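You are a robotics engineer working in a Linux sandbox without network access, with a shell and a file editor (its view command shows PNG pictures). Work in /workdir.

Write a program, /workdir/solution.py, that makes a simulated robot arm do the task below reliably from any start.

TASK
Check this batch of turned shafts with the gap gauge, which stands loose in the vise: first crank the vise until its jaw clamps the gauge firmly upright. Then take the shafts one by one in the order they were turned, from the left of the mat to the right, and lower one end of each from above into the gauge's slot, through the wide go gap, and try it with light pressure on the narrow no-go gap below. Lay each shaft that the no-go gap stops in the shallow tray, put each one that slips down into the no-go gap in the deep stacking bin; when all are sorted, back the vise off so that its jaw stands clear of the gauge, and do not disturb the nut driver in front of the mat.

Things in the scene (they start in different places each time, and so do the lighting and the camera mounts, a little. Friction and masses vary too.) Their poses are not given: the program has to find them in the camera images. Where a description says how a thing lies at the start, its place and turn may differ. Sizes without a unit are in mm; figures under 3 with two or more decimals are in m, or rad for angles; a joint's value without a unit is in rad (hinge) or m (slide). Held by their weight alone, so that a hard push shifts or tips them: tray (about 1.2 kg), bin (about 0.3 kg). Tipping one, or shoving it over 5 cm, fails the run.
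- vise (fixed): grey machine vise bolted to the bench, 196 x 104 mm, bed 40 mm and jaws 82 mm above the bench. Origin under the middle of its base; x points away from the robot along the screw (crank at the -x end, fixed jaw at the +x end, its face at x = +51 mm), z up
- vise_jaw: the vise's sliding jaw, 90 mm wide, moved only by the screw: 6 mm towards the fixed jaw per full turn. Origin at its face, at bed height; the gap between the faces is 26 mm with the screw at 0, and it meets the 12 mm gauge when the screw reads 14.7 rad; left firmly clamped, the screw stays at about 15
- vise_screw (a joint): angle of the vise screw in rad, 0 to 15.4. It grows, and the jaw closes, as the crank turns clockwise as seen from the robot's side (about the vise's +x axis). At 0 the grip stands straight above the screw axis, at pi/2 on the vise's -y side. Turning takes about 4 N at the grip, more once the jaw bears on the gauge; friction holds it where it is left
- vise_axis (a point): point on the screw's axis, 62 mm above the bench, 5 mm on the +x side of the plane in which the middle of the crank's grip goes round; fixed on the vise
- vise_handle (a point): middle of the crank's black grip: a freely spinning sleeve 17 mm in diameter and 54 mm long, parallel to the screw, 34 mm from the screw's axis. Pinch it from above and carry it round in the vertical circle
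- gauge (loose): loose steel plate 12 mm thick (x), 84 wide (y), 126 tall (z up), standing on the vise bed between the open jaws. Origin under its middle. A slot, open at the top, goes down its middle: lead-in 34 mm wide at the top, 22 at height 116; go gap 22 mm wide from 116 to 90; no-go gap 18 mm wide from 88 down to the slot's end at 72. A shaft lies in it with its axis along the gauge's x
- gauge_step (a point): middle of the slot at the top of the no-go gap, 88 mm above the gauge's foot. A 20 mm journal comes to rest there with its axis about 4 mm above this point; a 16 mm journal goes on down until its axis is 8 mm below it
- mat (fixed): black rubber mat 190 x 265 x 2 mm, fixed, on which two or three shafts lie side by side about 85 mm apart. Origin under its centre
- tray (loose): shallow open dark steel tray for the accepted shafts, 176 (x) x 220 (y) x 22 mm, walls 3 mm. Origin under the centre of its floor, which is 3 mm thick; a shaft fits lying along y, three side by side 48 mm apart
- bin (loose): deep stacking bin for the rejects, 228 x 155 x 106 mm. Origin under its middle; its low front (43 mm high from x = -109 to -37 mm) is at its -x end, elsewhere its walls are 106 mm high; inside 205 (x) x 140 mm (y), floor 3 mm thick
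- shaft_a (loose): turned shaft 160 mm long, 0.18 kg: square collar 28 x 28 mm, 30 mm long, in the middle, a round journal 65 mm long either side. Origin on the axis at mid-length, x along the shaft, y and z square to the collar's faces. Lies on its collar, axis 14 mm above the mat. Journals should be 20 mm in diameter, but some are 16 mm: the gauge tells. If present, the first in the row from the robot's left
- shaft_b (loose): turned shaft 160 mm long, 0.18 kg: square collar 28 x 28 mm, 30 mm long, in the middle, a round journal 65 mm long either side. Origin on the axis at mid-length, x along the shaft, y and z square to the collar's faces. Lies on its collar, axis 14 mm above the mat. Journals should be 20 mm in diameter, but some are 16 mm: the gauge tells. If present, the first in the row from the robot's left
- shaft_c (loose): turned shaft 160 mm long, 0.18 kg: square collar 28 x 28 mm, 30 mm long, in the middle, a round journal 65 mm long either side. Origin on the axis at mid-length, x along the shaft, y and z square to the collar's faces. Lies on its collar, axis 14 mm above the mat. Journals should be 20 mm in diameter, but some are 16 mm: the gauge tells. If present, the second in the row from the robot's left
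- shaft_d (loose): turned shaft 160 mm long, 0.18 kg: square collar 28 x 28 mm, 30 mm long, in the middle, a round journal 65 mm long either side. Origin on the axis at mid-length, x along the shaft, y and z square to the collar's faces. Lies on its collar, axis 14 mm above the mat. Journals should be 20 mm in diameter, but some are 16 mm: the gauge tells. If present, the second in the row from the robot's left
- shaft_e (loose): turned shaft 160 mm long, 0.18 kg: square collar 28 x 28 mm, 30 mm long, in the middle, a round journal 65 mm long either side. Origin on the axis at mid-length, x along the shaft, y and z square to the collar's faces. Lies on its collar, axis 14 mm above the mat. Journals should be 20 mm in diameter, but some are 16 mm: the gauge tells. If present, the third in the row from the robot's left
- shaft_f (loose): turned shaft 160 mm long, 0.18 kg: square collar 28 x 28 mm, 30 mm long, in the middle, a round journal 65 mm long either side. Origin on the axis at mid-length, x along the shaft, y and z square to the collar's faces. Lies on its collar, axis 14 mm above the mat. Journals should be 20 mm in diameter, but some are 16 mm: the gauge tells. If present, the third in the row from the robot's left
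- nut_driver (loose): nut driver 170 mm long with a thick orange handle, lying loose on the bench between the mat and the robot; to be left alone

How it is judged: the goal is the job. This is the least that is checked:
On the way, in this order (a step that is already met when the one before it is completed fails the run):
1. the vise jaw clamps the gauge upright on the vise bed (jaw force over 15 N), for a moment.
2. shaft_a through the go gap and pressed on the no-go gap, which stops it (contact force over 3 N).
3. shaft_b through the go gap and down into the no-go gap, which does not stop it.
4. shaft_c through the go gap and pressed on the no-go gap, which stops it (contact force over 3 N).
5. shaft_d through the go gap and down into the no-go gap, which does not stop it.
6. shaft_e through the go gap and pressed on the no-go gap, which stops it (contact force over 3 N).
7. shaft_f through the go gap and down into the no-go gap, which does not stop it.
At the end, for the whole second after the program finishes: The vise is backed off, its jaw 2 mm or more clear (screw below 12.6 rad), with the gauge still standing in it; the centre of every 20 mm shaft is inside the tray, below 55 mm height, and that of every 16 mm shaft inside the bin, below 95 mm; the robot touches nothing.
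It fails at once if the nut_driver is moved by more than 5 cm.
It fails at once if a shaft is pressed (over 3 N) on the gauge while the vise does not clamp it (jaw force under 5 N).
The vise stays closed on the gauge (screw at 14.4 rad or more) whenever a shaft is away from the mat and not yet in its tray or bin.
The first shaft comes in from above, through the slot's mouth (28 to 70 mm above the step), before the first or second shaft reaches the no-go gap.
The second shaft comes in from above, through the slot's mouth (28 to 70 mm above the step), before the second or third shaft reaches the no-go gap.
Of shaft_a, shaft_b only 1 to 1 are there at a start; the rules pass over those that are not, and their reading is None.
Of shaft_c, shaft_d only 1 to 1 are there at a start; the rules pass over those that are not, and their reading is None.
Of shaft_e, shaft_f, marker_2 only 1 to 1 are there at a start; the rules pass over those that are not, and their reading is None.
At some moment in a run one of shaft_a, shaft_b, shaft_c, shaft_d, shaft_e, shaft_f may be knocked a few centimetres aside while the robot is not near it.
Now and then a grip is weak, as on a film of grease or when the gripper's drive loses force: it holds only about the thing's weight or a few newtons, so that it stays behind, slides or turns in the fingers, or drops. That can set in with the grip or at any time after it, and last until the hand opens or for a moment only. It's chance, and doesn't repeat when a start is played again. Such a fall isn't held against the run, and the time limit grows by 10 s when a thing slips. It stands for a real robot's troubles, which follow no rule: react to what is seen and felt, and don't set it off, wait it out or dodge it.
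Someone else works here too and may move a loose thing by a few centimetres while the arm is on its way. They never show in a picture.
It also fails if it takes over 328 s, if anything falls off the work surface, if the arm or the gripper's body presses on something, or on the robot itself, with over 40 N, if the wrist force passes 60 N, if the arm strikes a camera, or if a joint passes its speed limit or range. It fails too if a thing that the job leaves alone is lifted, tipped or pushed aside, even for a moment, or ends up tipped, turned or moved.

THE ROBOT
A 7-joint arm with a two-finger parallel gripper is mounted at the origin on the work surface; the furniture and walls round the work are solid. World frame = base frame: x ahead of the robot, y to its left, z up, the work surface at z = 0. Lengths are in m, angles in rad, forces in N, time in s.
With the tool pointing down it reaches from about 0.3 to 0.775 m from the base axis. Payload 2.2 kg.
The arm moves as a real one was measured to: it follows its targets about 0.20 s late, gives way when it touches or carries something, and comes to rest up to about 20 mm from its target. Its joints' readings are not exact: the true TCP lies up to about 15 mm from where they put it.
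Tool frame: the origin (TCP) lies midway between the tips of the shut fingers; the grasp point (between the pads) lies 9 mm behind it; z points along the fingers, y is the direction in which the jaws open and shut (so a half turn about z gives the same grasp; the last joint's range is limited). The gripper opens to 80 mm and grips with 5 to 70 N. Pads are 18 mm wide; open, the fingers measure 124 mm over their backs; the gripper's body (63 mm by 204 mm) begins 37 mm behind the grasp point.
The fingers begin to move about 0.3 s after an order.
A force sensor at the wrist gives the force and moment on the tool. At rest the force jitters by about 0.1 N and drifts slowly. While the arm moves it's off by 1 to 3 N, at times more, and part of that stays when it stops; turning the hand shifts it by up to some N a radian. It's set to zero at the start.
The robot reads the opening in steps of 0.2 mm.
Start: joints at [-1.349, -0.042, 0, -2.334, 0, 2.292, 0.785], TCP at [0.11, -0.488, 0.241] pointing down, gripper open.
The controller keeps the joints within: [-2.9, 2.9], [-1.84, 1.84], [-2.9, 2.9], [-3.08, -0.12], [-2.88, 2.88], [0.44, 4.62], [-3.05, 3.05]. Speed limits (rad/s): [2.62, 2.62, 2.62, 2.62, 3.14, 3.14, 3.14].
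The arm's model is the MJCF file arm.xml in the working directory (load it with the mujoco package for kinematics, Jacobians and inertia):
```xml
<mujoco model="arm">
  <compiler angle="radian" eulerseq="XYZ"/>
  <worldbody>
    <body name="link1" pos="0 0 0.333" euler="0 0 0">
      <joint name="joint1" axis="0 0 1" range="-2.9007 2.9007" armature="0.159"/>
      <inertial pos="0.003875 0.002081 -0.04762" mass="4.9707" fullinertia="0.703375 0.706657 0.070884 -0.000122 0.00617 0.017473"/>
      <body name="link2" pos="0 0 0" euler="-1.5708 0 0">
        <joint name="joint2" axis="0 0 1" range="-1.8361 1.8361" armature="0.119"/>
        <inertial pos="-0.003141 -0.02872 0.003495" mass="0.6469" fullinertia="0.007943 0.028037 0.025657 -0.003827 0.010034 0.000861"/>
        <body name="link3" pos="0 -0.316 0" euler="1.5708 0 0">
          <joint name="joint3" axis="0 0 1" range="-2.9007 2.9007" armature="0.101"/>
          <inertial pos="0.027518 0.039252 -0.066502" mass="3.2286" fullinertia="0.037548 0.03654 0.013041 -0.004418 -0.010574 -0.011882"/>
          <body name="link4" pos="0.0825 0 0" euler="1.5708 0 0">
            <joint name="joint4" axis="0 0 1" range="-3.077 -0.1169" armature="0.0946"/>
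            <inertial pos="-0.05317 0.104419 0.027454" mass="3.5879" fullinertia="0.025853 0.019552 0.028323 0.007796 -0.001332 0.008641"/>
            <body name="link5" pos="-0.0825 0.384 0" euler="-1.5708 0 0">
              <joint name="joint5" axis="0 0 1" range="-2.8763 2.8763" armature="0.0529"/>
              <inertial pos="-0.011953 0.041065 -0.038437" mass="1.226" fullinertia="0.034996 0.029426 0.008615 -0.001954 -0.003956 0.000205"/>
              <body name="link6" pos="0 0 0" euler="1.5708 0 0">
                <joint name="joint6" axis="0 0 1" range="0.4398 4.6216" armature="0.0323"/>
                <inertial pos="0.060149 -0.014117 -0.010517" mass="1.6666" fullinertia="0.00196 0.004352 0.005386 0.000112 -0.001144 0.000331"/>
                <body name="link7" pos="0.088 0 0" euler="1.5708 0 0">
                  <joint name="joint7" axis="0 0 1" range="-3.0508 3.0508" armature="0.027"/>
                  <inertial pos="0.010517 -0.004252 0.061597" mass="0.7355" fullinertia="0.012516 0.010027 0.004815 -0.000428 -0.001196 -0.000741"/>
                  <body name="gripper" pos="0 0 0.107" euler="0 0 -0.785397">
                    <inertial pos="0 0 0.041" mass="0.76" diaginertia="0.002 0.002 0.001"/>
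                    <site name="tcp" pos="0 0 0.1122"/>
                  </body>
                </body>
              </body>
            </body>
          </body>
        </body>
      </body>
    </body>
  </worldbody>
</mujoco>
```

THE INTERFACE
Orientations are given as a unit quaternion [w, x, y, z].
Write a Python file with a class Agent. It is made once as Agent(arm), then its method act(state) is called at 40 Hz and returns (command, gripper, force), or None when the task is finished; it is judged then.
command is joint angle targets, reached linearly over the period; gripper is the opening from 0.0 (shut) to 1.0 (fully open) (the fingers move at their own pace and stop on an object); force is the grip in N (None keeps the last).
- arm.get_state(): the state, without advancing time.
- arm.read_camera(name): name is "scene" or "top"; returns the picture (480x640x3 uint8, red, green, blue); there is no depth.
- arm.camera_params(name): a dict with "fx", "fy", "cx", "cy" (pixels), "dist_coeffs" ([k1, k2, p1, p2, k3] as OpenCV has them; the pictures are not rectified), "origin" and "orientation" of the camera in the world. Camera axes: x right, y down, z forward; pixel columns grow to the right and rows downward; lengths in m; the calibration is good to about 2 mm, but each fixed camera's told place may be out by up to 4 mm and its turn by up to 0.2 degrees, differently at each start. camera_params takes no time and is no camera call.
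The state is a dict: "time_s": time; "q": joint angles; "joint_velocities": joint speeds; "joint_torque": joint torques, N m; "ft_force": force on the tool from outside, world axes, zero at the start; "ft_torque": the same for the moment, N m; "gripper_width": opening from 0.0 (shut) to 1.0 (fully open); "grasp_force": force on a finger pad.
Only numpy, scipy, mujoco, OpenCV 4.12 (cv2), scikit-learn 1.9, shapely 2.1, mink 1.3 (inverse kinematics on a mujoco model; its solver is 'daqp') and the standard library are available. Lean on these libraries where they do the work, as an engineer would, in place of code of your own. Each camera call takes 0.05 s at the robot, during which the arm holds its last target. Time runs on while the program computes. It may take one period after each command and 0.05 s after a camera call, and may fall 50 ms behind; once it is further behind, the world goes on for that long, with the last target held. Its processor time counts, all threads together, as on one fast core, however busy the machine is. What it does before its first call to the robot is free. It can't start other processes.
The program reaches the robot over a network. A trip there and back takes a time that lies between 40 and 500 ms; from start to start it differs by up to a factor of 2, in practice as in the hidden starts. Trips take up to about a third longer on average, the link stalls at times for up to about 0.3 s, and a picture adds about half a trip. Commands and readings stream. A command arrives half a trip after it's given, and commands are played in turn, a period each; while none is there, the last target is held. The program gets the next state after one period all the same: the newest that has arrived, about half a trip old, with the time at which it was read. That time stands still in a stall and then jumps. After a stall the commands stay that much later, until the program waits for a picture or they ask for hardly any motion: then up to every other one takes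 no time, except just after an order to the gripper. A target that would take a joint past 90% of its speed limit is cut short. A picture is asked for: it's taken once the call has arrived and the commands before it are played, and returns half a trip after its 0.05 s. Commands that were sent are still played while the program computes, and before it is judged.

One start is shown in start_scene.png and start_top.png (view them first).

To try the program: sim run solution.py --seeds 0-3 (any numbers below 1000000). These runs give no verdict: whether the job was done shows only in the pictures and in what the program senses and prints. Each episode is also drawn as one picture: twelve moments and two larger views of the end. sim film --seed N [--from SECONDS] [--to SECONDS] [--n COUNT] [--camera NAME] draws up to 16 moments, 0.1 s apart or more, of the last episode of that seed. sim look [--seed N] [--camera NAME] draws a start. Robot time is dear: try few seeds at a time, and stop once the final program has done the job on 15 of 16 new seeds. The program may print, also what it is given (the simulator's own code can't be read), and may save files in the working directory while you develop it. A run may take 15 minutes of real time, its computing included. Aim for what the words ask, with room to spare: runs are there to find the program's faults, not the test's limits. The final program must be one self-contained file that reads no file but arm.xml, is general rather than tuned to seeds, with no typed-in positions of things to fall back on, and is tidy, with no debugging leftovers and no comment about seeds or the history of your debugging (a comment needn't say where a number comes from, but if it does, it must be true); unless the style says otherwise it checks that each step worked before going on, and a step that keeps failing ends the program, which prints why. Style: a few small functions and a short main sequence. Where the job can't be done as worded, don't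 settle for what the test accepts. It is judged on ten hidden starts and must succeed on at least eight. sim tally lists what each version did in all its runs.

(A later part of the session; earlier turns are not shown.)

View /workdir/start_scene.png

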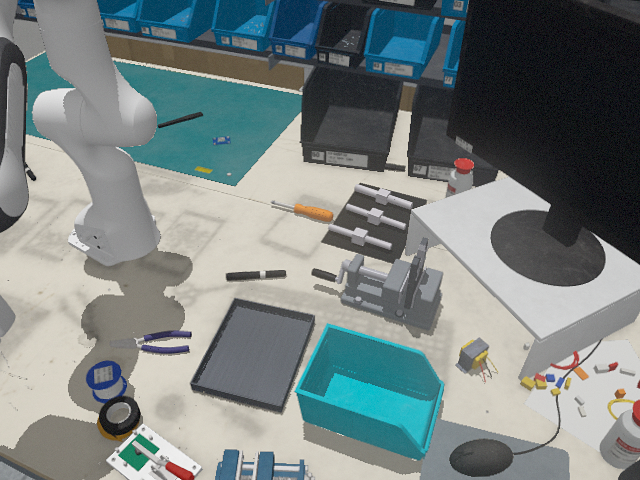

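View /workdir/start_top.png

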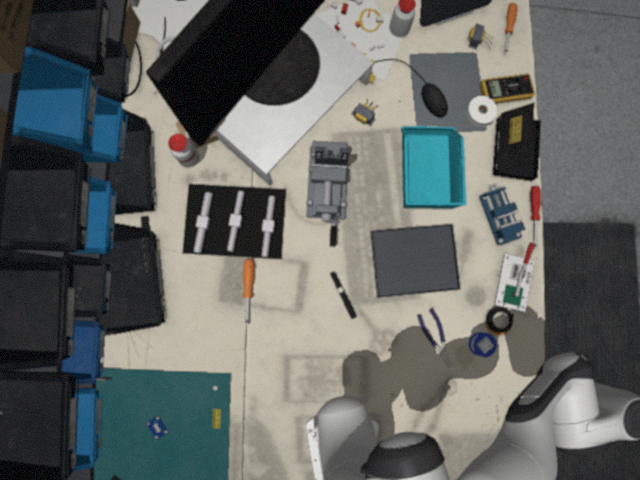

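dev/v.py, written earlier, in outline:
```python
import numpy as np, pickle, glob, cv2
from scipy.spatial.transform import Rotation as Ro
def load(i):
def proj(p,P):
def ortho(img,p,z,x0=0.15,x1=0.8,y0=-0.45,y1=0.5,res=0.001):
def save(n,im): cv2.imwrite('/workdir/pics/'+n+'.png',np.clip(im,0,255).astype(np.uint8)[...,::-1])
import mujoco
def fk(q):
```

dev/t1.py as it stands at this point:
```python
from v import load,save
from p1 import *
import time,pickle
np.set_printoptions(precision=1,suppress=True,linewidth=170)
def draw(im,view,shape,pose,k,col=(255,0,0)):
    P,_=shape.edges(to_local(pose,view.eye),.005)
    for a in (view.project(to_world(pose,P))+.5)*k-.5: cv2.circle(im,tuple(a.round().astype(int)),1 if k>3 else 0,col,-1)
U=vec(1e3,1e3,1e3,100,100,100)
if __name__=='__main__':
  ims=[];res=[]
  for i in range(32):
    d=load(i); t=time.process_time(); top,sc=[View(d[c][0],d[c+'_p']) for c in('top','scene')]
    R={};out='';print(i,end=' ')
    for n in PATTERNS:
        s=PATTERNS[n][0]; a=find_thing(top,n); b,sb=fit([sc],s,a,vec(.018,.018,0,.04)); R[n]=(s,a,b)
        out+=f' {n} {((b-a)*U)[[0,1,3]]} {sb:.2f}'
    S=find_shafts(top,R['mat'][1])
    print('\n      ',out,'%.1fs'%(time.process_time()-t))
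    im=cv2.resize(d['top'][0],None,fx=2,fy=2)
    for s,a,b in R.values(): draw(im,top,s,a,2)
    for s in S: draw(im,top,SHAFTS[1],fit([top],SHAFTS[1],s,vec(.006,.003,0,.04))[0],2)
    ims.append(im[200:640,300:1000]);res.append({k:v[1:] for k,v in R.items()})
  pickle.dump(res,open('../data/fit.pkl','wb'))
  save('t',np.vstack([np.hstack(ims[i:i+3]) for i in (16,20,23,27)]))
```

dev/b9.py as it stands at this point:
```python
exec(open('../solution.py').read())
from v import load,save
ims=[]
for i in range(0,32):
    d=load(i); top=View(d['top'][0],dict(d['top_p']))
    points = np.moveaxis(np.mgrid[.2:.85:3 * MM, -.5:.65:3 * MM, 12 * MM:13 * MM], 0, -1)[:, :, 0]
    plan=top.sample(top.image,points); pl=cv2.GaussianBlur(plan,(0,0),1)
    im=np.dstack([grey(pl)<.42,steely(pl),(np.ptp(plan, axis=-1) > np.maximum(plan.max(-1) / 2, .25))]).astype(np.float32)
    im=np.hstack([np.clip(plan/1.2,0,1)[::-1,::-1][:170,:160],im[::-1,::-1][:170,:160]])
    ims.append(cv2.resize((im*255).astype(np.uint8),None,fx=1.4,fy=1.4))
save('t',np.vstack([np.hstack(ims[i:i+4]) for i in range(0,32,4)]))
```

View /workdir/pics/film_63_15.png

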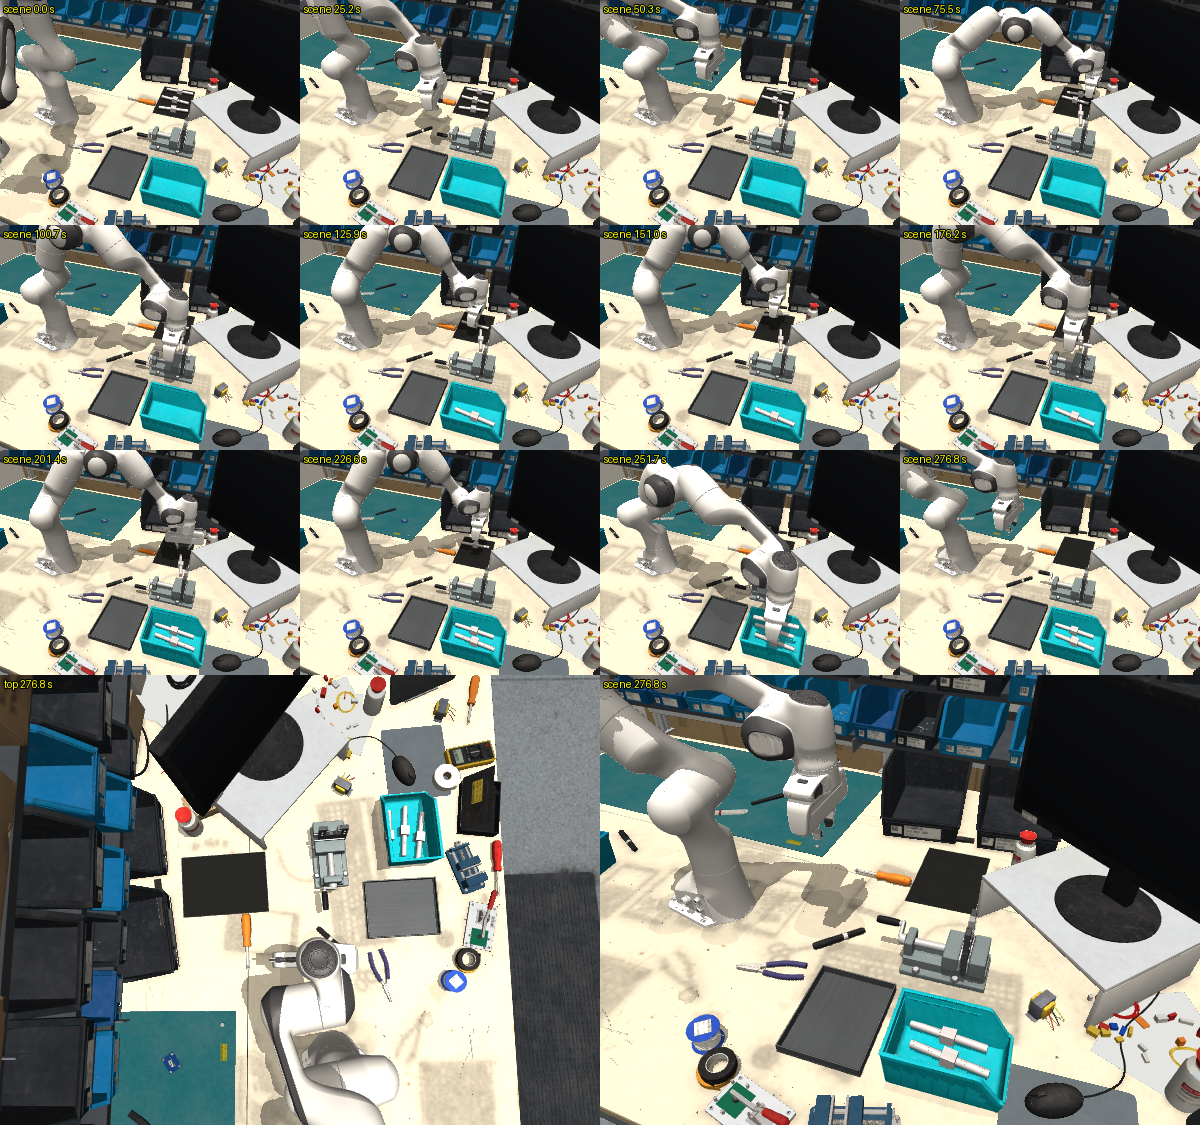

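```bash
cd /workdir; sim run solution.py --seeds 100-107 | tee dev/final1.txt | cut -c1-330
```

```text
seed 100: ran (133.47 s, 5.7 s of it while the program computed)
  peaks (forces smoothed over 0.04 s; joint_speed as a share of its limit): {'wrist_N': 27.96, 'joint_speed': 0.69}; upsets: ['shaft_d knocked at 7.6 s']
  printed:
    The journal rests at 88.9 mm: accepted
    The journal rests at 77.4 mm: rejected
    All shafts are sorted and the vise is backed off.
seed 101: ran (181.89 s, 7.71 s of it while the program computed)
  peaks (forces smoothed over 0.04 s; joint_speed as a share of its limit): {'wrist_N': 27.77, 'joint_speed': 0.68}; upsets: ['shaft_a knocked at 28.5 s']
  printed:
    The journal rests at 90.0 mm: accepted
    The journal rests at 89.5 mm: accepted
    The journal rests at 78.3 mm: rejected
    All shafts are sorted and the vise is backed off.
seed 102: ran (4.07 s, 2.23 s of it while the program computed)
  peaks (forces smoothed over 0.04 s; joint_speed as a share of its limit): {'wrist_N': 0.07, 'joint_speed': 0.0}
  printed:
    Stopped: 4 shafts seen on the mat, not two or three
seed 103: ran (189.02 s, 9.68 s of it while the program computed)
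  peaks (forces smoothed over 0.04 s; joint_speed as a share of its limit): {'wrist_N': 26.33, 'joint_speed': 0.67}; upsets: ['tray was moved 18 mm at 3.8 s', 'shaft_c knocked at 21.9 s']
  printed:
    The journal rests at 78.3 mm: rejected
    sorting a shaft: this grip is only good for laying the shaft back on the mat
    The journal rests at 89.9 mm: accepted
    The journal rests at 78.7 mm: rejected
    All shafts are sorted and the vise is backed off.
seed 104: ran (134.69 s, 6.03 s of it while the program computed)
  peaks (forces smoothed over 0.04 s; joint_speed as a share of its limit): {'wrist_N': 25.93, 'joint_speed': 0.67}; upsets: ['shaft_a knocked at 27.2 s']
  printed:
    The journal rests at 89.5 mm: accepted
    The journal rests at 78.4 mm: rejected
    All shafts are sorted and the vise is backed off.
seed 105: ran (202.23 s, 7.89 s of it while the program computed)
  peaks (forces smoothed over 0.04 s; joint_speed as a share of its limit): {'wrist_N': 27.49, 'joint_speed': 0.66}; upsets: ['tray was moved 29 mm at 4.3 s', 'shaft_c knocked at 27.3 s']
  printed:
    sorting a shaft: this grip is only good for laying the shaft back on the mat
    The journal rests at 78.4 mm: rejected
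    The journal rests at 89.8 mm: accepted
    The journal rests at 78.3 mm: rejected
    All shafts are sorted and the vise is backed off.
seed 106: ran (237.91 s, 10.93 s of it while the program computed)
  peaks (forces smoothed over 0.04 s; joint_speed as a share of its limit): {'wrist_N': 26.61, 'joint_speed': 0.69}; upsets: ['shaft_b knocked at 42.2 s']
  printed:
    sorting a shaft: this grip is only good for laying the shaft back on the mat
    sorting a shaft: the shaft slipped out of the fingers
    sorting a shaft: the shaft has shifted in the fingers
    The journal rests at 77.8 mm: rejected
    The journal rests at 89.5 mm: accepted
    The journal rests at 78.2 mm: rejected
    All shafts are sorted and the vise is backed off.
seed 107: ran (136.98 s, 6.97 s of it while the program computed)
  peaks (forces smoothed over 0.04 s; joint_speed as a share of its limit): {'wrist_N': 27.59, 'joint_speed': 0.69}; upsets: ['shaft_b knocked at 48.1 s']
  printed:
    The journal rests at 76.7 mm: rejected
    The journal rests at 77.9 mm: rejected
    All shafts are sorted and the vise is backed off.
seed 100 drawn, picture: /workdir/pics/film_71_100.png
seed 101 drawn, picture: /workdir/pics/film_71_101.png
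seed 103 drawn, picture: /workdir/pics/film_71_103.png
seed 104 drawn, picture: /workdir/pics/film_71_104.png
seed 105 drawn, picture: /workdir/pics/film_71_105.png
seed 106 drawn, picture: /workdir/pics/film_71_106.png
seed 107 drawn, picture: /workdir/pics/film_71_107.png
8 run
```

```bash
cd /workdir; cat dev/snap.py; grep -n "def load" -A4 dev/v.py; ls data/snap_* | wc -l; ls data/snap_* | tail -2
```

```text
import numpy as np, pickle, time, os
class Agent:
    def __init__(s, arm):
        s.arm=arm
    def act(s, st):
        a=s.arm
        d={'st':st}
        for c in ('top','scene'):
            d[c]=[a.read_camera(c) for i in range(1)]
            d[c+'_p']=a.camera_params(c)
        n=len([f for f in os.listdir('/workdir/data') if f.startswith('snap')])
        pickle.dump(d,open('/workdir/data/snap_%d.pkl'%time.time_ns(),'wb'))
        return None
3:def load(i):
4-    return pickle.load(open(sorted(glob.glob('/workdir/data/snap*'))[i],'rb'))
5-def proj(p,P):
6-    R=Ro.from_quat(p['orientation'],scalar_first=True).as_matrix()
7-    c=(np.asarray(P,float)-p['origin'])@R
32
data/snap_1799222359876324116.pkl
data/snap_1799222361919681458.pkl
```

```bash
cd /workdir; sim run dev/snap.py --seeds 102 >/dev/null; sim run dev/snap.py --seeds 200-229 | tail -1; cd dev; cat > t10.py <<'E'
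import sys
exec(open('../solution.py').read())
from v import load,save
from t1 import draw
np.set_printoptions(precision=2,suppress=True,linewidth=200)
ims=[]
for i in range(int(sys.argv[1]),int(sys.argv[2])):
    d=load(i); top=View(d['top'][0],dict(d['top_p'])); sc=View(d['scene'][0],dict(d['scene_p'])); th=find_things(top); align(sc,th)
    vise=fit([top,sc],VISE,th['vise'],vec(6*MM,6*MM,yaw=.04))[0]
    S=find_shafts(top,th['mat'],.15)
    o=[]
    for pose,match in itertools.islice(candidates(top,white,BAR,th['mat'][:3]+[0,0,.016],.17,2.5*MM,ALL_YAWS),7):
        if match>.42:
            p,s=fit([top],SHAFT,pose,vec(12*MM,3*MM,yaw=.04)); o.append('%.2f+%.2f(%.0f,%.0f)'%(match,s,*to_local(th['mat'],p[:3])[:2]*1e3))
    A=np.arange(0,2*np.pi,.02); c=shifted(vise,CRANK_CENTRE); q=scorer([top,sc],GRIP,c)(shifted(c,crank_offset(A)))
    print(i,len(S),'crank %.2f %.2f'%(A[q.argmax()],q.max()),*o)
    im=d['top'][0].copy()
    for n,p in th.items(): draw(im,top,SHAPES[n],p,1)
    for p in S: draw(im,top,SHAFT,p,1)
    draw(im,top,GRIP,shifted(c,crank_offset(A[q.argmax()])),1)
    ims.append(im[90:310,150:510].copy()); cv2.putText(ims[-1],str(i),(5,20),0,.7,(255,0,0),2)
ims+=[ims[0]*0]*4
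save('t',np.vstack([np.hstack(ims[i:i+5]) for i in range(0,len(ims)-4,5)]))
E
python t10.py 32 63
```

View /workdir/pics/t.png

```text
30 run
32 4 crank 0.24 0.53 0.80+0.61(14,89) 0.79+0.62(12,8) 0.77+0.62(-11,-91) 0.67+0.38(-22,140) 0.64+0.37(-30,138) 0.62+0.37(-1,139) 0.59+0.56(-17,-90)
33 3 crank 5.36 0.62 0.83+0.63(3,-82) 0.81+0.58(11,81) 0.80+0.61(-8,4) 0.62+0.53(-15,5) 0.62+0.53(17,81) 0.62+0.52(-4,-81) 0.60+0.45(32,-81)
34 3 crank 2.18 0.57 0.84+0.64(-2,93) 0.78+0.64(8,4) 0.78+0.65(-1,-78) 0.61+0.56(6,-78) 0.60+0.56(13,3) 0.59+0.53(6,93) 0.57+0.48(-11,94)
35 3 crank 0.06 0.61 0.82+0.63(-10,-5) 0.80+0.63(-11,-83) 0.79+0.60(-12,90) 0.63+0.58(-18,-83) 0.63+0.57(-18,91) 0.62+0.54(-19,-4) 0.61+0.50(-2,-5)
36 3 crank 1.14 0.61 0.82+0.63(-2,-82) 0.81+0.63(-2,-3) 0.80+0.59(12,90) 0.65+0.51(7,-82) 0.64+0.55(-9,-81) 0.62+0.57(14,90) 0.61+0.53(-11,-3)
37 3 crank 0.56 0.54 0.82+0.62(-7,86) 0.82+0.62(4,3) 0.81+0.61(7,-88) 0.62+0.55(9,3) 0.60+0.54(14,-88) 0.59+0.47(-3,-88) 0.58+0.46(-8,3)
38 2 crank 3.34 0.64 0.79+0.63(-3,0) 0.79+0.61(11,92) 0.61+0.57(15,93) 0.59+0.56(4,1) 0.58+0.50(-14,-0) 0.56+0.42(-11,93) 0.46+0.43(41,94)
39 3 crank 4.78 0.48 0.80+0.63(-10,-92) 0.75+0.61(15,6) 0.74+0.61(-10,90) 0.58+0.53(-19,90) 0.58+0.53(-18,-91) 0.58+0.45(5,6) 0.57+0.48(-2,-92)
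40 2 crank 5.02 0.46 0.83+0.65(1,6) 0.80+0.61(4,78) 0.60+0.53(-8,8) 0.60+0.54(8,7) 0.59+0.53(10,78) 0.57+0.51(-6,79) 0.47+0.33(101,-26)
41 3 crank 5.18 0.46 0.85+0.64(0,91) 0.85+0.65(-8,-4) 0.81+0.65(-5,-92) 0.61+0.53(-6,91) 0.60+0.53(-2,-3) 0.60+0.51(-16,-92) 0.60+0.54(1,-91)
42 3 crank 0.06 0.56 0.82+0.61(4,92) 0.79+0.62(-11,-82) 0.77+0.61(10,-0) 0.62+0.53(-19,-82) 0.61+0.58(13,-0) 0.59+0.45(-4,92) 0.58+0.50(13,92)
43 3 crank 5.68 0.52 0.84+0.65(1,-91) 0.81+0.62(5,90) 0.78+0.63(13,1) 0.61+0.52(-4,91) 0.61+0.61(16,1) 0.60+0.50(13,90) 0.58+0.47(-0,2)
44 2 crank 1.56 0.52 0.85+0.62(-8,3) 0.79+0.60(13,92) 0.59+0.53(-2,5) 0.59+0.49(-18,3) 0.57+0.55(18,91) 0.56+0.41(2,93) 0.45+0.35(102,-59)
45 3 crank 2.36 0.44 0.82+0.56(10,83) 0.82+0.57(3,-90) 0.80+0.56(-4,-2) 0.60+0.47(-5,-90) 0.60+0.52(15,83) 0.59+0.47(-13,-1) 0.59+0.47(3,-2)
46 2 crank 5.74 0.56 0.81+0.59(15,-4) 0.80+0.59(2,82) 0.59+0.50(9,83) 0.58+0.47(-7,82) 0.58+0.54(18,-4) 0.56+0.41(2,-3) 0.46+0.34(105,82)
47 3 crank 0.68 0.54 0.85+0.65(-9,85) 0.84+0.65(-12,-6) 0.83+0.66(7,-83) 0.59+0.48(-4,-6) 0.59+0.53(13,-82) 0.58+0.51(-16,85) 0.58+0.48(-3,-84)
48 3 crank 3.68 0.54 0.84+0.60(-3,91) 0.76+0.60(11,5) 0.75+0.59(14,-79) 0.59+0.49(3,91) 0.58+0.55(16,6) 0.58+0.55(19,-78) 0.57+0.46(-13,91)
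49 3 crank 5.64 0.57 0.83+0.65(-11,-79) 0.81+0.64(4,2) 0.80+0.63(-6,78) 0.65+0.56(-18,-78) 0.62+0.54(-13,79) 0.60+0.51(-3,1) 0.60+0.43(15,-77)
50 2 crank 5.56 0.63 0.87+0.64(6,-3) 0.82+0.64(-12,86) 0.60+0.53(13,-2) 0.60+0.55(-17,87) 0.59+0.49(-3,-1) 0.55+0.45(-1,86) 0.47+0.26(-106,3)
51 3 crank 3.56 0.44 0.83+0.60(9,82) 0.82+0.61(-10,8) 0.77+0.59(14,-88) 0.60+0.55(14,82) 0.60+0.51(-19,9) 0.60+0.55(18,-88) 0.59+0.46(-2,8)
52 2 crank 5.48 0.62 0.85+0.64(-9,-2) 0.84+0.61(8,83) 0.62+0.51(-2,-1) 0.61+0.52(-18,-2) 0.61+0.57(13,82) 0.56+0.40(-11,82) 0.51+0.34(-44,139)
53 3 crank 2.02 0.55 0.83+0.63(3,-1) 0.80+0.63(5,-91) 0.77+0.62(-5,90) 0.59+0.53(12,-91) 0.58+0.49(-4,-90) 0.58+0.47(4,89) 0.58+0.47(-6,0)
54 3 crank 1.60 0.55 0.85+0.62(3,-92) 0.85+0.62(0,-2) 0.82+0.60(-11,84) 0.60+0.49(-8,-1) 0.59+0.50(-19,83) 0.59+0.52(10,-92) 0.59+0.45(-7,-91)
55 3 crank 4.28 0.54 0.84+0.59(-6,89) 0.79+0.62(-3,-87) 0.79+0.61(10,8) 0.62+0.51(-11,-87) 0.59+0.47(1,91) 0.59+0.49(5,-86) 0.57+0.46(-15,89)
56 2 crank 2.96 0.55 0.80+0.63(5,83) 0.77+0.62(-11,-6) 0.62+0.55(-19,-5) 0.58+0.57(11,84) 0.57+0.51(-3,-6) 0.54+0.47(-5,83) 0.52+0.34(-105,2)
57 3 crank 0.42 0.55 0.78+0.63(-11,6) 0.74+0.61(14,79) 0.73+0.61(16,-89) 0.60+0.59(20,-89) 0.57+0.56(18,80) 0.57+0.53(-4,8) 0.57+0.51(-20,6)
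58 3 crank 3.10 0.60 0.84+0.66(-3,-84) 0.81+0.63(2,88) 0.79+0.64(-12,8) 0.63+0.58(2,-83) 0.59+0.54(-20,8) 0.59+0.53(-7,87) 0.58+0.54(9,89)
59 3 crank 4.68 0.57 0.81+0.62(-10,-80) 0.76+0.59(14,81) 0.75+0.59(17,-4) 0.59+0.52(-18,-80) 0.57+0.45(2,-81) 0.57+0.45(3,82) 0.56+0.57(20,-4)
60 2 crank 5.84 0.55 0.83+0.59(12,81) 0.82+0.62(-2,3) 0.61+0.53(18,81) 0.58+0.41(2,83) 0.57+0.47(-10,4) 0.56+0.47(6,3) 0.44+0.25(-106,18)
61 2 crank 1.64 0.48 0.84+0.63(-4,-2) 0.79+0.61(-11,79) 0.58+0.51(-13,-1) 0.58+0.51(3,-0) 0.58+0.53(-19,79) 0.55+0.43(8,82) 0.47+0.31(102,-36)
62 3 crank 3.40 0.51 0.84+0.63(-8,-8) 0.82+0.62(11,-85) 0.73+0.60(15,92) 0.61+0.51(-16,-8) 0.59+0.55(16,-84) 0.59+0.51(0,-6) 0.57+0.46(0,-86)
```

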